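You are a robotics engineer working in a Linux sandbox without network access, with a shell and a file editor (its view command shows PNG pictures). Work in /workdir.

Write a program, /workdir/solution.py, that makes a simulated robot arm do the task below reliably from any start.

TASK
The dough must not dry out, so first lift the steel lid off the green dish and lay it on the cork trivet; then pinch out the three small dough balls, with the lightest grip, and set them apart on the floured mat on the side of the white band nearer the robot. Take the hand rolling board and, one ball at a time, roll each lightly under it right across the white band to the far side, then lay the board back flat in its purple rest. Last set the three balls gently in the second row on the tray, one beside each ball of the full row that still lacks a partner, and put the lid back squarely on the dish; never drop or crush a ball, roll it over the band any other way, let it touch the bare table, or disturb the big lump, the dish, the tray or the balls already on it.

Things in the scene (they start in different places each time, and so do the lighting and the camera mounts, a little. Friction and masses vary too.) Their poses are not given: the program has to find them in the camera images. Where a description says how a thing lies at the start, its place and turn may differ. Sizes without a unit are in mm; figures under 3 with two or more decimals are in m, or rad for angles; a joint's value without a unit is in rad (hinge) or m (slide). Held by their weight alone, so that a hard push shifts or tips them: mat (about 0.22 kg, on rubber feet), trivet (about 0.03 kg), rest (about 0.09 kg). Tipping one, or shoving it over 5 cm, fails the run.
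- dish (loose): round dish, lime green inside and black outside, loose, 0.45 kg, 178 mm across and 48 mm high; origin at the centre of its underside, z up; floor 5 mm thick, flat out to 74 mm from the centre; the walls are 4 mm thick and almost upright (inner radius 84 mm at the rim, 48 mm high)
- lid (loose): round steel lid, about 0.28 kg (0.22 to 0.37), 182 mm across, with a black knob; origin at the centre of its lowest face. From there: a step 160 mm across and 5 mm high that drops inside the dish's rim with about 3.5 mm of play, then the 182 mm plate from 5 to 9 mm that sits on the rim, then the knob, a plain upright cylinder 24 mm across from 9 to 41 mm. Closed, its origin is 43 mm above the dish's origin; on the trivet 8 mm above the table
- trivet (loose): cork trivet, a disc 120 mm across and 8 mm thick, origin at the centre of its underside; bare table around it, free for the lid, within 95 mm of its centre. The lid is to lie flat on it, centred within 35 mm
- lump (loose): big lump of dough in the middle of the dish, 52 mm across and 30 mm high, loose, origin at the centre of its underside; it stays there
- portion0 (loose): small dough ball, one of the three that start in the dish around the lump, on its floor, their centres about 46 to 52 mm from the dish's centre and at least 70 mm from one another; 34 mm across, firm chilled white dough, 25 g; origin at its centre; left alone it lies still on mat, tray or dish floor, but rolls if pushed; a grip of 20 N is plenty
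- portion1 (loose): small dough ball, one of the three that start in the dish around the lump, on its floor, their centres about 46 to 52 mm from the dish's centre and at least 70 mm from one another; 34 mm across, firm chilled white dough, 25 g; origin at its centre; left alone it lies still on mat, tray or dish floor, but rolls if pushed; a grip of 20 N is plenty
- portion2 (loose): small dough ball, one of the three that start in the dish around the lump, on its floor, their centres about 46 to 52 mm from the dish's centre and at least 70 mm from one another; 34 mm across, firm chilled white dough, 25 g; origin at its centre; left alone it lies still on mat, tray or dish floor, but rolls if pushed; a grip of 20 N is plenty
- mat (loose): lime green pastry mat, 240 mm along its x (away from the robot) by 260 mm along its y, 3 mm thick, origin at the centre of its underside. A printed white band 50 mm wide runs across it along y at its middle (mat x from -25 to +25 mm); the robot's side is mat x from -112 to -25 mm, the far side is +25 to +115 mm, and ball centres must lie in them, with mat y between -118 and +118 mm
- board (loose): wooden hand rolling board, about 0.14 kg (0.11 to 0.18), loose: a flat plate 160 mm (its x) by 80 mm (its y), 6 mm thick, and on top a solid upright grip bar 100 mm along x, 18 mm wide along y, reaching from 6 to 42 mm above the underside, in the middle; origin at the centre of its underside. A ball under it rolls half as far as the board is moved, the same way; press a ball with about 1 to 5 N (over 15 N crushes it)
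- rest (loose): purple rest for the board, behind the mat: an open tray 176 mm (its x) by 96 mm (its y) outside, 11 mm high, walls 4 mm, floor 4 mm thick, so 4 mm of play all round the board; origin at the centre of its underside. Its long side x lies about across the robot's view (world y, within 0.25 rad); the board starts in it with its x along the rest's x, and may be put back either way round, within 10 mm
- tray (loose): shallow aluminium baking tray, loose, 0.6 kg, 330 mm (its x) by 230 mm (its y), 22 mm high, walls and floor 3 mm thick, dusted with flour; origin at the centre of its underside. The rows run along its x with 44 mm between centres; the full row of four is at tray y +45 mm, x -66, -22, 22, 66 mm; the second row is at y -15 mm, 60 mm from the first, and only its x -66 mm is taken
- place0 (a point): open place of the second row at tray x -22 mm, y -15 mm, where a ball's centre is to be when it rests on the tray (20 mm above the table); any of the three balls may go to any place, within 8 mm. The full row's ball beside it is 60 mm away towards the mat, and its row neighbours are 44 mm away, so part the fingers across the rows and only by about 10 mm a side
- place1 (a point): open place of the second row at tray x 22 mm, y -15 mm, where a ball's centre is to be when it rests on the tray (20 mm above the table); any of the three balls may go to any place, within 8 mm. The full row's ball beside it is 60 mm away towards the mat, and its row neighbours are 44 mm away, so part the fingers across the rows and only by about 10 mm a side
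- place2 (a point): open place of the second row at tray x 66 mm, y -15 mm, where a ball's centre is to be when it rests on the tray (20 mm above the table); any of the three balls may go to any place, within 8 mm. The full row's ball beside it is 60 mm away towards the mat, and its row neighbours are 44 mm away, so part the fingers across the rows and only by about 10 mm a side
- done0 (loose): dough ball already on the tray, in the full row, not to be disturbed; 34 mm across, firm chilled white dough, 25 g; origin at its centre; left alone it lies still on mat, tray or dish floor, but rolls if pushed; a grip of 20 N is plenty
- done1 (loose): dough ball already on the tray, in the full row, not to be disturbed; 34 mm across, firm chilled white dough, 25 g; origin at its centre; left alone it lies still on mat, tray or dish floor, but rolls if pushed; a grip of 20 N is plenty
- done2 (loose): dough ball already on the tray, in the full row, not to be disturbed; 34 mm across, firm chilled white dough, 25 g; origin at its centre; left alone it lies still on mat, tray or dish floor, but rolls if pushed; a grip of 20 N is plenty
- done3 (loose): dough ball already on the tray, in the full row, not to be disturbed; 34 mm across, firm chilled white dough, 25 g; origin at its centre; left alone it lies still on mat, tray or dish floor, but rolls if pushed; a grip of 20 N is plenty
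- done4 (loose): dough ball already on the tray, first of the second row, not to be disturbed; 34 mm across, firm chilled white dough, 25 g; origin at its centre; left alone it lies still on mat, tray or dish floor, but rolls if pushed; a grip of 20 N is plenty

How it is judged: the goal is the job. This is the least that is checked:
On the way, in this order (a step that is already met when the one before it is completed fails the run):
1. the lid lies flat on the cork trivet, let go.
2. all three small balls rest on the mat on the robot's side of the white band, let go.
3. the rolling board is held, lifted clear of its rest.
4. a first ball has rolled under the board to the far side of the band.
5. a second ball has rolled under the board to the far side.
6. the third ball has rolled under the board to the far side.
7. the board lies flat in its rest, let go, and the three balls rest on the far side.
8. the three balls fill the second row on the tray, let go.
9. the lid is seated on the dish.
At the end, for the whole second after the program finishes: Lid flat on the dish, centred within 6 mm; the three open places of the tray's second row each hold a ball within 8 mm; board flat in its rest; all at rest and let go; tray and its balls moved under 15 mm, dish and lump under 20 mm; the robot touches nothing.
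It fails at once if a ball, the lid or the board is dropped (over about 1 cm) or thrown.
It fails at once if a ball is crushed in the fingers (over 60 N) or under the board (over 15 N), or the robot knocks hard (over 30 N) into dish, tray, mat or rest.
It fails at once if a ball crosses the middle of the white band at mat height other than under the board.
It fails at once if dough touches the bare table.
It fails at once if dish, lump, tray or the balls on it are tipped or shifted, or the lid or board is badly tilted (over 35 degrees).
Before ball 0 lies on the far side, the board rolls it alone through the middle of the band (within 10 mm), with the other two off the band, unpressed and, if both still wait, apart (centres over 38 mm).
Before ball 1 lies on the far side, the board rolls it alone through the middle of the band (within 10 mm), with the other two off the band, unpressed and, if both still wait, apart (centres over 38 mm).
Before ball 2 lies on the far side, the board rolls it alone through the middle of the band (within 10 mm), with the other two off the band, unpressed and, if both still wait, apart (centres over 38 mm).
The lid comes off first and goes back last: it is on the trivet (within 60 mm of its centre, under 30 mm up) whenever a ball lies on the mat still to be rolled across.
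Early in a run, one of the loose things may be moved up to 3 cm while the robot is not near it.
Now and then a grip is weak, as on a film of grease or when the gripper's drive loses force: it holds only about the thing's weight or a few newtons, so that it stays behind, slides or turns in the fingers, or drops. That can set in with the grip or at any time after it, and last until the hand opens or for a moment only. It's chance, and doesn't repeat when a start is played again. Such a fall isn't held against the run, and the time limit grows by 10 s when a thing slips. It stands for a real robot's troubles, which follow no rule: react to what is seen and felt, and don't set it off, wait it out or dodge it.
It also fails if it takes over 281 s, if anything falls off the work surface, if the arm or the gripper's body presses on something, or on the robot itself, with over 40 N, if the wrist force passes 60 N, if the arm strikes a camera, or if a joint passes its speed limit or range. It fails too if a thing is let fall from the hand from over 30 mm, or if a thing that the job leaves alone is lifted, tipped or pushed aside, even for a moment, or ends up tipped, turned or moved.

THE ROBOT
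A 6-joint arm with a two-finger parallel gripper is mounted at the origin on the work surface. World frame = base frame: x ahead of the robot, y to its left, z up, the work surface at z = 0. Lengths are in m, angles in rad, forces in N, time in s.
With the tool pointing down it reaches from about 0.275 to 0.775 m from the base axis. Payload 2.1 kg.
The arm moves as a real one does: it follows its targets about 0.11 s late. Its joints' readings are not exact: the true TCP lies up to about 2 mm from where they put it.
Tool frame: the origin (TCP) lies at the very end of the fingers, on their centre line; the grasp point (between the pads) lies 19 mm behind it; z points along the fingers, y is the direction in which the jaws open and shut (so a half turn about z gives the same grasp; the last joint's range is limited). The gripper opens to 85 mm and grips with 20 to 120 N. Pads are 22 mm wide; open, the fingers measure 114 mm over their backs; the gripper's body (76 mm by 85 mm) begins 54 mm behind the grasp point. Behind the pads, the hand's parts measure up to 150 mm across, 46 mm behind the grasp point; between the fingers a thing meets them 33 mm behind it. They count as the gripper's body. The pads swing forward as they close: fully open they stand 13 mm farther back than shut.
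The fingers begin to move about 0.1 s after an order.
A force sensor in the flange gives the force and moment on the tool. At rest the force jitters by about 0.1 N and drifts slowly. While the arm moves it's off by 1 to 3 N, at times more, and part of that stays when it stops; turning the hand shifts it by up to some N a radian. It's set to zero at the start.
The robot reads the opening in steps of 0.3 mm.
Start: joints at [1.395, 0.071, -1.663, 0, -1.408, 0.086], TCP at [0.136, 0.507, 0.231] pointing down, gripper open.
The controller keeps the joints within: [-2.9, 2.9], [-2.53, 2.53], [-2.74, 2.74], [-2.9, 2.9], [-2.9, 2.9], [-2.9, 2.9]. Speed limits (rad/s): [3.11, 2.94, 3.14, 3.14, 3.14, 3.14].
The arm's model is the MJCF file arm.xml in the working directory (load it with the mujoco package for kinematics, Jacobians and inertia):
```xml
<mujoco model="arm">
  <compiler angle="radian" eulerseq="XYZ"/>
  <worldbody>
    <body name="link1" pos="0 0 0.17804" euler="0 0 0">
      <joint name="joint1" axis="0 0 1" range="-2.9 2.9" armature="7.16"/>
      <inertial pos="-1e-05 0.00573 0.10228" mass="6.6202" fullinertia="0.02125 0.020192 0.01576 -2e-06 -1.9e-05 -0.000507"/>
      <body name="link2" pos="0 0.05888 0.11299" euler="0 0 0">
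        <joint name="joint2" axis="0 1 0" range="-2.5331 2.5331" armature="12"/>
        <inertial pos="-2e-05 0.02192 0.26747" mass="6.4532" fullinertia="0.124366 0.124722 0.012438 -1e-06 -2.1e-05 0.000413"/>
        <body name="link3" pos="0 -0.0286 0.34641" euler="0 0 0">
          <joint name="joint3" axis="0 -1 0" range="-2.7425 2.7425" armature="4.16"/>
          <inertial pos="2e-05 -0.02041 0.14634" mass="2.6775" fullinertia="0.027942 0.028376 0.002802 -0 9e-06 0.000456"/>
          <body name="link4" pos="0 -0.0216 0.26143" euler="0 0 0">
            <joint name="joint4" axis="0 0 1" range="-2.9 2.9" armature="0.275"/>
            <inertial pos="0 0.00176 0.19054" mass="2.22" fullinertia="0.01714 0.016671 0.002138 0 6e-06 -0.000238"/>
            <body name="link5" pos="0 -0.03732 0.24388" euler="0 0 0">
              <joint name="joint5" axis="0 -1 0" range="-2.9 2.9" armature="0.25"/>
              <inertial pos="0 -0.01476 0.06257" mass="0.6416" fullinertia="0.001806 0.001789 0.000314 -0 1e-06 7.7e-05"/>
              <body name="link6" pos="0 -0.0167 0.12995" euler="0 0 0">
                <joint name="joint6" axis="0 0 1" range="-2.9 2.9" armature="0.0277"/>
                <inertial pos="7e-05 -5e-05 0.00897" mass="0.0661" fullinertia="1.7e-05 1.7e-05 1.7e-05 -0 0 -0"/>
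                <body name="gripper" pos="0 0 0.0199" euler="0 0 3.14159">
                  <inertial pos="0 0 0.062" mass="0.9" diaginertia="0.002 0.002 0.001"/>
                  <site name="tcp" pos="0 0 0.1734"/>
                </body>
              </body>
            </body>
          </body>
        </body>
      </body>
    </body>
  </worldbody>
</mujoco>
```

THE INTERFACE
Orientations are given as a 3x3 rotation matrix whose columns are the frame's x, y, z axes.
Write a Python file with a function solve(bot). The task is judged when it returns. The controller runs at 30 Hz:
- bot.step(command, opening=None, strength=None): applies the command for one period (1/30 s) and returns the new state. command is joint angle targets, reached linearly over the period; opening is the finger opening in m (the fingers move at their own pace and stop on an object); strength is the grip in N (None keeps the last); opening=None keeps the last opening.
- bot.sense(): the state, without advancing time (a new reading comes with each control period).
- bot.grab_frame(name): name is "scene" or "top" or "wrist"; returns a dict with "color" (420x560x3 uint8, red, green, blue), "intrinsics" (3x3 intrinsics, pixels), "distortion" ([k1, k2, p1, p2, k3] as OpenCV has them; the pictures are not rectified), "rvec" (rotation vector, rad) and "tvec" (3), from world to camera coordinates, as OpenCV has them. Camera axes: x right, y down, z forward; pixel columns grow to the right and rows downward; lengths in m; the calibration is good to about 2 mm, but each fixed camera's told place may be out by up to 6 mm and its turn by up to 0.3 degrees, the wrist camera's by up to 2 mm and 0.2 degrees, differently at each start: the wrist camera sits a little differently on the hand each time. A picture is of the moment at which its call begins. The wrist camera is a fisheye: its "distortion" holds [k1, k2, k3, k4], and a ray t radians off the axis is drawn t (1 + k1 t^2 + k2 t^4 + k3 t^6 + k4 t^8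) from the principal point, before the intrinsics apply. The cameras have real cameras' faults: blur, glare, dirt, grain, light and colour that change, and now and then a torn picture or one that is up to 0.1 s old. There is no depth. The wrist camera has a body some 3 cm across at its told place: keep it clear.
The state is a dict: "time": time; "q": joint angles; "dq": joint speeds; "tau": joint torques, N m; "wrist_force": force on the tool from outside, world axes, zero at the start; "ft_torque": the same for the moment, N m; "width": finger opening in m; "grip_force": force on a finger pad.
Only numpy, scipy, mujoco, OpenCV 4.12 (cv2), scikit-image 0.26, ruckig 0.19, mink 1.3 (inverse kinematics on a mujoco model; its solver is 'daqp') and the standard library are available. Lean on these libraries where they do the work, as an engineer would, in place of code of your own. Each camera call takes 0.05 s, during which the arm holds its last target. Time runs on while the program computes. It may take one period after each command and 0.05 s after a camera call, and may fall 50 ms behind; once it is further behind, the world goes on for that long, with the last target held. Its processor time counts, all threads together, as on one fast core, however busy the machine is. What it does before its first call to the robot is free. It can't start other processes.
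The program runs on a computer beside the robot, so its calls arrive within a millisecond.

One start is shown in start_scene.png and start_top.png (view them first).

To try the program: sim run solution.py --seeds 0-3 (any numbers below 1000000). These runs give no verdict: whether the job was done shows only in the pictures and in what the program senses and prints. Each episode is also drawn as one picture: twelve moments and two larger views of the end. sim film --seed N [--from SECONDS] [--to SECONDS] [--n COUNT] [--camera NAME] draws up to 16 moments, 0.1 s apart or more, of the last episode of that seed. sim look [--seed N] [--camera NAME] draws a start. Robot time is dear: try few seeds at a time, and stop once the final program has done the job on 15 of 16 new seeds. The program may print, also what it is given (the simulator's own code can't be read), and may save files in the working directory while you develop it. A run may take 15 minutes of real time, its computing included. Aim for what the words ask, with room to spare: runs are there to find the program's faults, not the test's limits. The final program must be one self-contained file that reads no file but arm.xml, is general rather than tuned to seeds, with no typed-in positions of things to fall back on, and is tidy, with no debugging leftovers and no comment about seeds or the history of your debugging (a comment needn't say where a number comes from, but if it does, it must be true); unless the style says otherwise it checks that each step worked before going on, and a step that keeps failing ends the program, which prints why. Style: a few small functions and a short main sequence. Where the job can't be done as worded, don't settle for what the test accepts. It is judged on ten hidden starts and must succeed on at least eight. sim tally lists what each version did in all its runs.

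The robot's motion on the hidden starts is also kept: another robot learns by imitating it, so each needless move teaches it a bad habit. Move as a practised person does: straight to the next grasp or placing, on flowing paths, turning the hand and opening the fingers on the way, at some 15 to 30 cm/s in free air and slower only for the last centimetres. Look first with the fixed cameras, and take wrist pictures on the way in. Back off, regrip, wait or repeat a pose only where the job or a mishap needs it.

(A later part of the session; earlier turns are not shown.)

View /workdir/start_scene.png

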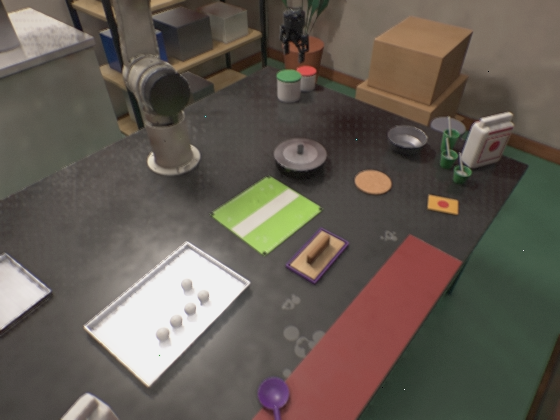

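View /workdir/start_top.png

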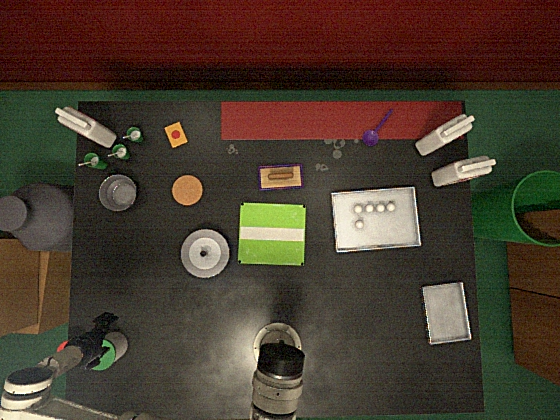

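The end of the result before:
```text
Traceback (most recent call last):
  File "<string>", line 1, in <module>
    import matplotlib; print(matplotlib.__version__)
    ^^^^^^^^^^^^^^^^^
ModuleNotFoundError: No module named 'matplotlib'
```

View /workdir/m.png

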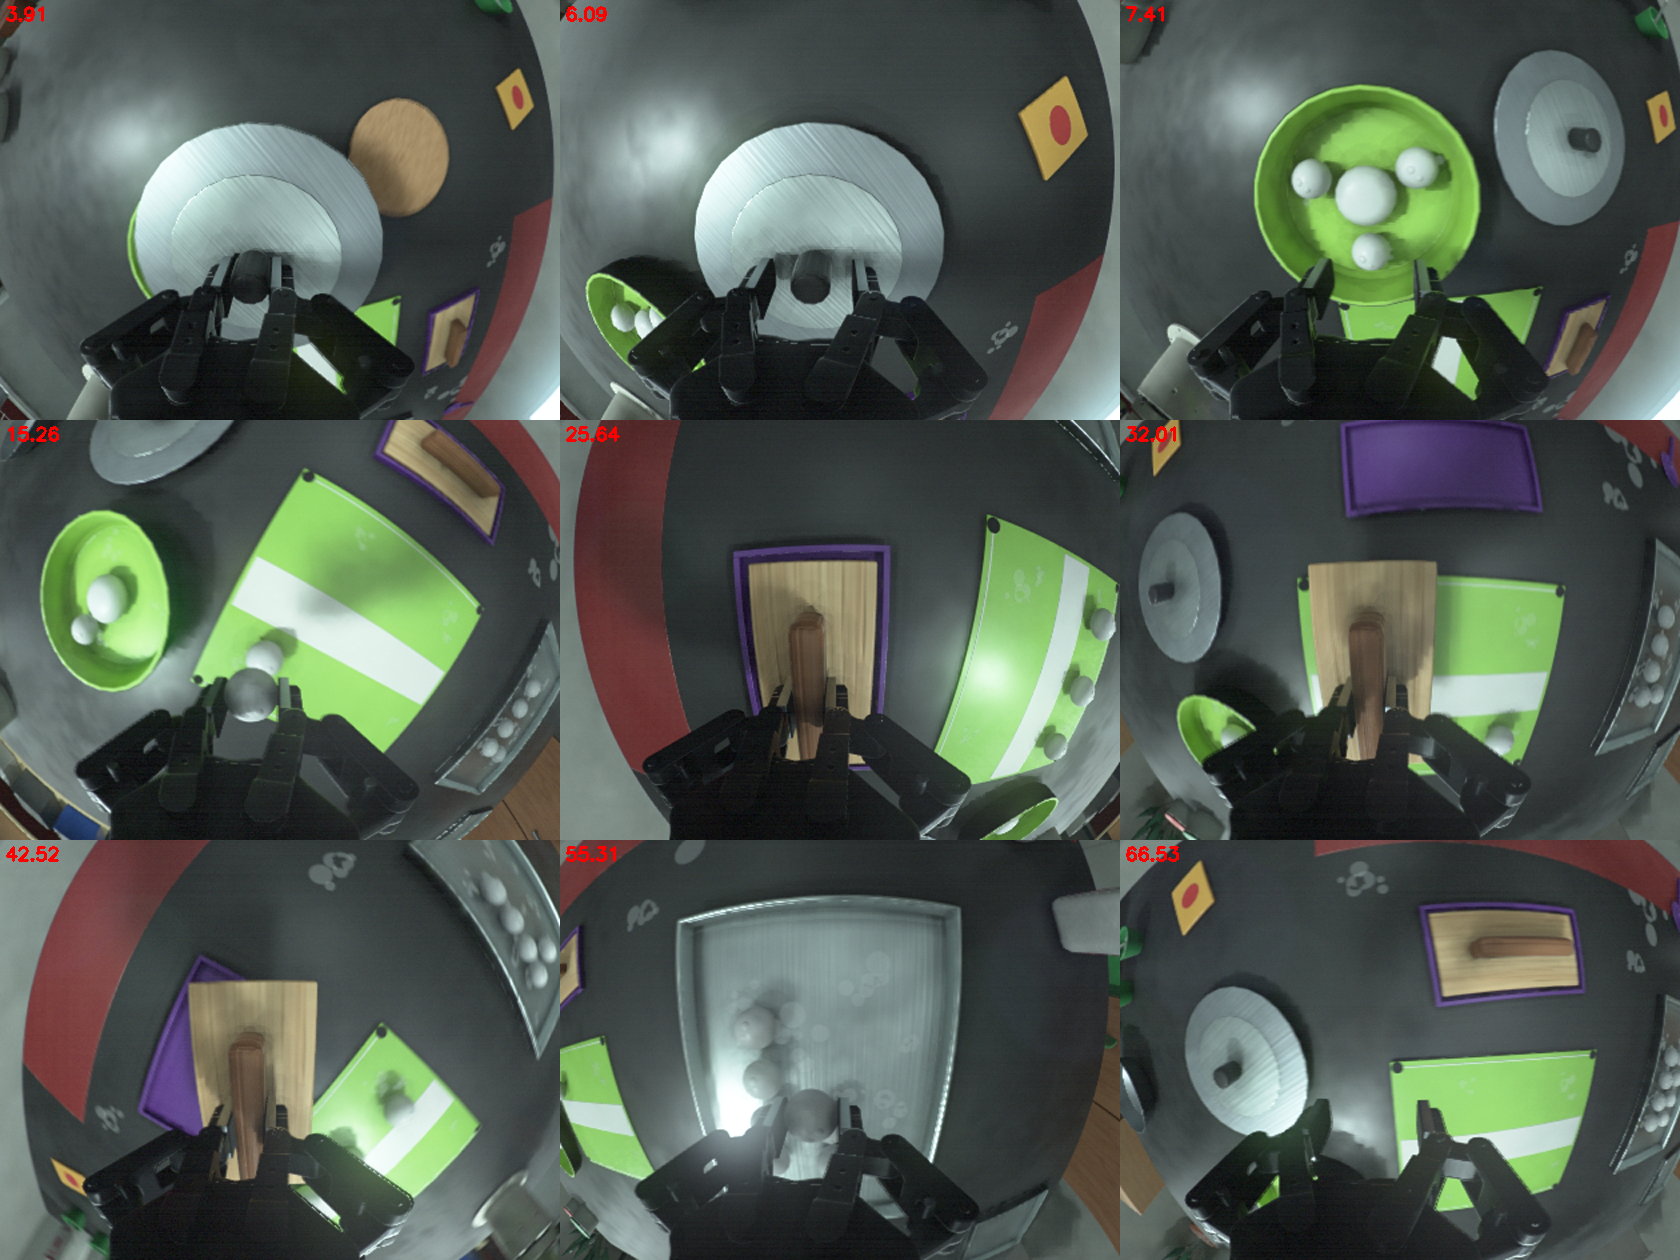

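```bash
cd /workdir; cat > dev/plot.py <<'E'
import pickle,sys,cv2,numpy as np
sys.path.insert(0,'dev'); from probe import fk
log,st=pickle.load(open(f'data/r{sys.argv[1]}.pkl','rb'))
T=np.array([s[1]['time'] for s in st]); P=np.array([fk(s[1]['q'])[0] for s in st]); C=np.array([fk(s[0])[0] for s in st])
F=np.array([s[1]['wrist_force'] for s in st]); M=np.array([s[1]['ft_torque'] for s in st]); W=np.array([[s[1]['width']*1e3,s[1]['grip_force']] for s in st])
V=np.linalg.norm(np.gradient(P,T,axis=0),axis=1)
if len(sys.argv)>3 and sys.argv[3]=='t':
    for r in sys.argv[2].split(','):
        a,b=map(float,r.split('-'))
        for i in np.where((T>=a)&(T<=b))[0]: print(f'{T[i]:.2f} cz {C[i,2]*1e3:.2f} p',np.round(P[i]*1e3,2),'F',np.round(F[i],1),'M',np.round(M[i],2),np.round(W[i],1))
        print()
    sys.exit()
a,b=map(float,sys.argv[2].split('-')); k=(T>=a)&(T<=b)
rows=[('z cmd/meas mm',np.c_[C[:,2],P[:,2]]*1e3),('speed',V[:,None]),('Fz',F[:,2:]),('Fxy',F[:,:2]),('M',M),('w,grip',W)]
im=np.full((200*len(rows),1800,3),255,np.uint8); X=lambda t:60+(t-a)/(b-a)*1730
for r,(n,Y) in enumerate(rows):
    Y=Y[k]; lo,hi=Y.min(),Y.max()+1e-6; y=lambda v:r*200+190-(v-lo)/(hi-lo)*175
    for v in np.linspace(lo,hi,6): cv2.line(im,(60,int(y(v))),(1800,int(y(v))),(220,)*3); cv2.putText(im,f'{v:.2f}',(0,int(y(v))),0,.4,(0,0,0))
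    for c in range(Y.shape[1]): cv2.polylines(im,[np.int32(np.c_[X(T[k]),y(Y[:,c])])],False,[(200,0,0),(0,0,220),(0,150,0)][c],1,cv2.LINE_AA)
    cv2.putText(im,n,(70,r*200+20),0,.5,(0,0,0))
for t in np.arange(np.ceil(a),b,max(1,int((b-a)/25))): cv2.line(im,(int(X(t)),0),(int(X(t)),1200),(225,)*3); cv2.putText(im,f'{t:.0f}',(int(X(t)),1198),0,.4,(0,0,0))
cv2.imwrite('p.png',im)
E
python dev/plot.py 1 22-47; python dev/plot.py 1 5.2-5.9,10.7-11.4,28.2-29.0,67.8-70.2 t
```

View /workdir/p.png

```text
5.22 cz 25.49 p [606.02 340.01  26.86] F [ 0.5  1.  -3.5] M [ 0.01 -0.    0.01] [23.  29.8]
5.26 cz 24.98 p [606.08 340.07  25.9 ] F [ 0.1  1.1 -3.6] M [0.01 0.01 0.  ] [23.  29.8]
5.29 cz 24.48 p [606.22 340.19  25.39] F [-0.2  0.6 -3.3] M [ 0.01 -0.    0.  ] [23.  29.8]
5.33 cz 23.98 p [606.44 340.32  25.15] F [-0.   0.7 -2.6] M [ 0.02 -0.01 -0.  ] [23.  29.8]
5.36 cz 23.48 p [606.65 340.46  25.01] F [ 0.2  0.7 -2.8] M [ 0.02 -0.01  0.01] [23.  29.8]
5.39 cz 22.98 p [606.81 340.57  24.84] F [ 0.1  0.6 -2.8] M [ 0.02 -0.02 -0.  ] [23.  29.8]
5.42 cz 22.48 p [606.91 340.64  24.57] F [ 0.2  0.3 -2.8] M [ 0.02 -0.01 -0.  ] [23.  29.8]
5.46 cz 21.98 p [606.96 340.66  24.2 ] F [ 0.1  0.3 -2.6] M [ 0.02 -0.01  0.01] [23.  29.8]
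5.49 cz 21.48 p [606.94 340.67  23.71] F [ 0.4  0.3 -2.9] M [ 0.02 -0.01  0.  ] [23.  29.8]
5.53 cz 20.98 p [606.93 340.63  23.16] F [ 0.4  0.3 -2.5] M [ 0.02 -0.01  0.  ] [23.  29.8]
5.56 cz 20.48 p [606.87 340.61  22.55] F [ 0.7  0.4 -2.7] M [ 0.01 -0.   -0.  ] [23.  29.8]
5.59 cz 19.98 p [606.82 340.58  21.93] F [ 0.   0.6 -2.9] M [ 0.02 -0.    0.01] [23.  29.8]
5.62 cz 19.50 p [606.84 340.56  21.42] F [-1.4 -0.3  5.5] M [-0.11  0.22  0.  ] [23.  30.7]
5.66 cz 19.53 p [606.85 340.59  21.1 ] F [-2.   0.5  5.9] M [0.02 0.28 0.01] [23. 31.]
5.69 cz 19.68 p [606.87 340.62  20.89] F [-2.3  0.5  6. ] M [0.07 0.39 0.01] [23.  31.2]
5.72 cz 20.00 p [606.88 340.64  20.75] F [-2.6  0.4  6. ] M [0.02 0.44 0.01] [23.  31.4]
5.76 cz 20.38 p [606.97 340.69  20.53] F [-0.1  0.3  0.7] M [ 0.   -0.02  0.  ] [26.6  0. ]
5.79 cz 20.69 p [606.97 340.69  20.38] F [-0.4 -0.1  0.3] M [0.01 0.   0.01] [31.3  0. ]
5.83 cz 20.83 p [606.95 340.69  20.36] F [-0.  -0.3  1. ] M [ 0.01 -0.01  0.  ] [36.3  0. ]
5.86 cz 20.85 p [606.96 340.68  20.37] F [-0.1  0.   0.5] M [0.01 0.01 0.01] [41.3  0. ]
5.89 cz 20.85 p [606.94 340.67  20.36] F [-0.4  0.2  0.6] M [ 0.01 -0.01  0.01] [46.3  0. ]

10.71 cz 12.47 p [418.05 120.4   13.58] F [ 1.3  1.  -0.3] M [ 0.01 -0.01 -0.01] [32.4 19.9]
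10.74 cz 11.98 p [418.14 120.41  12.8 ] F [ 1.7  0.9 -0. ] M [ 0.01 -0.01 -0.02] [32.4 19.9]
10.78 cz 11.48 p [418.35 120.46  12.37] F [1.1 0.9 0. ] M [ 0.02 -0.01 -0.01] [32.4 19.9]
10.81 cz 10.98 p [418.62 120.56  12.13] F [1.2 0.9 0.1] M [ 0.02 -0.01 -0.02] [32.4 19.9]
10.84 cz 10.48 p [418.89 120.65  11.93] F [1.5 1.2 0.3] M [ 0.02 -0.02 -0.02] [32.4 19.9]
10.88 cz 9.98 p [419.09 120.71  11.67] F [1.7 1.4 0.3] M [ 0.01 -0.02 -0.02] [32.4 19.9]
10.91 cz 9.48 p [419.21 120.75  11.34] F [1.8 1.3 0.3] M [ 0.02 -0.02 -0.01] [32.4 19.9]
10.94 cz 8.98 p [419.26 120.77  10.92] F [1.4 1.3 0.4] M [ 0.01 -0.02 -0.02] [32.4 19.9]
10.97 cz 8.48 p [419.26 120.76  10.43] F [1.6 1.3 0.7] M [ 0.01 -0.02 -0.01] [32.4 19.9]
11.01 cz 7.98 p [419.23 120.73   9.89] F [ 1.3  1.1 -0. ] M [ 0.01 -0.01 -0.02] [32.4 19.9]
11.04 cz 7.48 p [419.18 120.71   9.33] F [1.2 1.2 1.3] M [ 0.02 -0.01 -0.01] [32.4 20. ]
11.07 cz 6.98 p [419.22 120.71   8.9 ] F [ 0.3  1.4 12.2] M [ 0.02  0.22 -0.02] [32.4 20.6]
11.11 cz 7.00 p [419.26 120.72   8.59] F [-0.8  1.6 21.1] M [-0.01  0.45 -0.02] [32.4 21.2]
11.14 cz 7.15 p [419.29 120.73   8.4 ] F [-2.   1.  24.8] M [-0.08  0.69 -0.01] [32.4 21.4]
11.18 cz 7.48 p [419.32 120.75   8.36] F [-2.7  0.6 25.1] M [-0.11  0.81 -0.02] [32.4 21.5]
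11.21 cz 7.86 p [419.39 120.78   8.11] F [1.1 0.7 0.3] M [-0.   -0.   -0.02] [36.  0.]
11.24 cz 8.17 p [419.37 120.77   7.88] F [ 1.   1.  -0.6] M [-0.   -0.01 -0.02] [40.7  0. ]
11.28 cz 8.31 p [419.25 120.72   7.79] F [ 0.8  0.9 -0.3] M [ 0.    0.   -0.01] [45.2  0. ]
11.31 cz 8.35 p [419.22 120.71   7.77] F [ 1.2  0.9 -0.2] M [ 0.   -0.02 -0.01] [46.  0.]
11.34 cz 8.50 p [419.09 120.65   7.78] F [ 1.   1.  -0.3] M [ 0.01 -0.   -0.01] [46.  0.]
11.38 cz 8.91 p [418.93 120.59   7.79] F [2.  1.1 0. ] M [ 0.   -0.   -0.02] [46.  0.]

28.21 cz 50.25 p [365.25 121.28  50.89] F [-6.8  0.8 -1.5] M [ 0.01  0.03 -0.02] [16.9 69.7]
28.24 cz 49.98 p [365.39 121.35  50.79] F [-7.1  0.5 -1.5] M [ 0.01  0.03 -0.03] [16.9 69.7]
28.27 cz 49.72 p [365.47 121.39  50.64] F [-7.1 -0.  -1.5] M [ 0.01  0.03 -0.03] [16.9 69.7]
28.31 cz 49.45 p [365.54 121.42  50.47] F [-7.2  0.6 -1.4] M [ 0.01  0.03 -0.02] [16.9 69.7]
28.34 cz 49.18 p [365.54 121.42  50.23] F [-6.7  0.3 -1.5] M [ 0.01  0.03 -0.03] [16.9 69.7]
28.38 cz 48.92 p [365.53 121.42  49.96] F [-6.9  0.1 -1.7] M [-0.    0.03 -0.04] [16.9 69.7]
28.41 cz 48.65 p [365.52 121.41  49.67] F [-6.9  0.  -1.7] M [ 0.    0.04 -0.04] [16.9 69.7]
28.44 cz 48.38 p [365.49 121.4   49.37] F [-7.  -0.1 -1.3] M [-0.    0.03 -0.04] [16.9 69.7]
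28.48 cz 48.12 p [365.44 121.4   49.06] F [-6.9 -0.  -1.1] M [ 0.    0.02 -0.04] [16.9 69.7]
28.51 cz 47.85 p [365.42 121.41  48.77] F [-7.2 -0.1 -0.8] M [-0.    0.02 -0.04] [16.9 69.7]
28.54 cz 47.58 p [365.43 121.44  48.5 ] F [-7.7 -0.5  0.4] M [-0.   -0.05 -0.05] [16.9 69.8]
28.57 cz 47.59 p [365.52 121.49  48.29] F [-7.5  0.   2.1] M [-0.01 -0.12 -0.04] [16.9 69.9]
28.61 cz 47.73 p [365.62 121.55  48.13] F [-7.3 -0.1  3.3] M [-0.01 -0.2  -0.03] [16.9 70.1]
28.64 cz 47.99 p [365.66 121.58  48.01] F [-7.3 -0.1  4. ] M [-0.01 -0.25 -0.03] [16.9 70.3]
28.68 cz 48.22 p [365.64 121.57  47.93] F [-7.3  0.3  4.9] M [ 0.   -0.32 -0.04] [16.9 70.5]
28.71 cz 48.34 p [365.68 121.58  47.89] F [-8.1  0.2  4.8] M [-0.03 -0.27 -0.04] [16.9 70.5]
28.74 cz 48.40 p [366.07 121.67  47.99] F [-8.2  0.5  3.7] M [-0.01 -0.18 -0.04] [16.9 70.5]
28.77 cz 48.43 p [366.88 121.75  48.17] F [-8.1 -0.1  2. ] M [ 0.   -0.09 -0.04] [16.9 70.4]
28.81 cz 48.44 p [368.17 121.75  48.37] F [-7.7  0.1  0.7] M [ 0.   -0.02 -0.03] [16.9 70.2]
28.84 cz 48.43 p [369.91 121.67  48.51] F [-8.6  0.9 -0.4] M [ 0.01  0.04 -0.03] [16.9 70.1]
28.88 cz 48.40 p [372.09 121.51  48.58] F [-8.5  1.  -0.5] M [ 0.01  0.05 -0.02] [16.9 70.1]
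28.91 cz 48.36 p [374.73 121.32  48.56] F [-8.   0.5 -0.7] M [ 0.01  0.02 -0.03] [16.9 70.1]
28.94 cz 48.33 p [377.65 121.15  48.46] F [-8.   0.8  0.5] M [ 0.02 -0.   -0.03] [16.9 70.1]
28.98 cz 48.31 p [380.7  120.94  48.35] F [-7.8  0.8  2.2] M [ 0.   -0.08 -0.03] [16.9 70.1]

67.81 cz 22.48 p [605.58 342.8   25.79] F [-7.6  1.5 -0.6] M [-0.    0.04 -0.03] [56.  0.]
67.84 cz 22.13 p [605.51 342.76  23.81] F [-7.9  0.7  0.4] M [-0.    0.02 -0.03] [56.  0.]
67.88 cz 22.01 p [605.51 342.8   22.53] F [-7.8  0.6  0.5] M [ 0.    0.03 -0.04] [56.  0.]
67.91 cz 22.00 p [605.57 342.91  21.85] F [-8.   0.2  1. ] M [ 0.    0.03 -0.05] [56.  0.]
67.94 cz 22.00 p [605.67 343.06  21.63] F [-7.7  0.1  0.6] M [-0.    0.03 -0.04] [56.  0.]
67.97 cz 22.00 p [605.8  343.2   21.66] F [-7.8  0.3  1. ] M [ 0.    0.02 -0.04] [56.  0.]
68.01 cz 22.00 p [605.84 343.29  21.65] F [-7.7  0.5  0.4] M [ 0.01  0.02 -0.04] [52.4  0. ]
68.04 cz 22.00 p [605.85 343.34  21.64] F [-7.5  0.3 -0. ] M [-0.    0.02 -0.05] [47.6  0. ]
68.08 cz 22.00 p [605.86 343.4   21.65] F [-7.8  0.5  0.7] M [ 0.    0.03 -0.04] [42.7  0. ]
68.11 cz 22.00 p [605.85 343.43  21.65] F [-7.7  0.5  0.5] M [ 0.    0.02 -0.04] [37.7  0. ]
68.14 cz 22.00 p [605.86 343.45  21.65] F [-7.7  0.7  0.5] M [-0.    0.02 -0.03] [32.7  0. ]
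68.17 cz 22.00 p [605.85 343.47  21.66] F [-7.6  1.1  0.5] M [-0.    0.03 -0.04] [27.7  0. ]
68.21 cz 22.00 p [605.96 343.4   21.8 ] F [-9.4  0.9 14.3] M [-0.06  0.27 -0.02] [23.  29.1]
68.24 cz 22.00 p [605.98 343.49  21.9 ] F [-7.6 -0.2 -1. ] M [-0.06  0.03 -0.03] [23.  30.2]
68.28 cz 22.00 p [605.97 343.5   21.91] F [-7.8  0.9 -2.1] M [ 0.05  0.02 -0.04] [23. 30.]
68.31 cz 22.02 p [605.97 343.5   21.91] F [-7.7  1.2 -1.6] M [ 0.06 -0.01 -0.04] [23.  30.1]
68.34 cz 22.17 p [605.97 343.5   21.91] F [-7.5  1.3 -1.7] M [ 0.07 -0.01 -0.04] [23.  30.1]
68.38 cz 22.58 p [605.98 343.49  21.92] F [-7.5  1.  -1.8] M [ 0.07 -0.01 -0.04] [23.  30.1]
68.41 cz 23.38 p [605.98 343.51  21.94] F [-8.1  1.4 -0.1] M [ 0.13  0.07 -0.04] [23.  30.3]
68.44 cz 24.70 p [605.98 343.51  21.99] F [-8.1  1.1 -2.5] M [ 0.07  0.06 -0.03] [23. 30.]
68.47 cz 26.67 p [605.98 343.5   22.28] F [-7.2  1.2 -2.6] M [ 0.14 -0.02 -0.05] [23.  29.8]
68.51 cz 29.40 p [605.76 343.36  22.89] F [-7.4  1.2 -2.7] M [ 0.1  -0.01 -0.04] [23.  29.3]
68.54 cz 32.89 p [605.39 343.11  23.93] F [-7.7  1.  -2.9] M [ 0.1   0.01 -0.04] [23.  28.3]
68.58 cz 36.99 p [605.07 342.91  25.67] F [-7.9  1.1 -2.5] M [ 0.1   0.02 -0.04] [23.  28.2]
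68.61 cz 41.59 p [604.91 342.8   28.24] F [-8.1  1.5 -3.7] M [ 0.09  0.03 -0.05] [22.7 28.6]
68.64 cz 46.55 p [604.92 342.81  31.7 ] F [-7.9  0.7 -3.1] M [-0.    0.04 -0.04] [22.7 28.6]
68.67 cz 51.75 p [605.03 342.87  35.94] F [-8.3  0.1 -3.4] M [-0.02  0.06 -0.04] [22.4 28.6]
68.71 cz 57.05 p [605.18 342.97  40.78] F [-8.4 -0.5 -2.9] M [-0.05  0.06 -0.05] [22.2 28.5]
68.74 cz 62.32 p [605.24 343.05  46.02] F [-7.6  0.2 -2.5] M [-0.04  0.03 -0.04] [21.1 28.3]
68.78 cz 67.44 p [605.1  343.09  51.54] F [-8.6  1.   0.4] M [ 0.01  0.01 -0.04] [16.6  0. ]
68.81 cz 72.28 p [604.62 343.12  57.22] F [-8.4  0.6  0.3] M [ 0.01  0.01 -0.04] [11.1  0. ]
```

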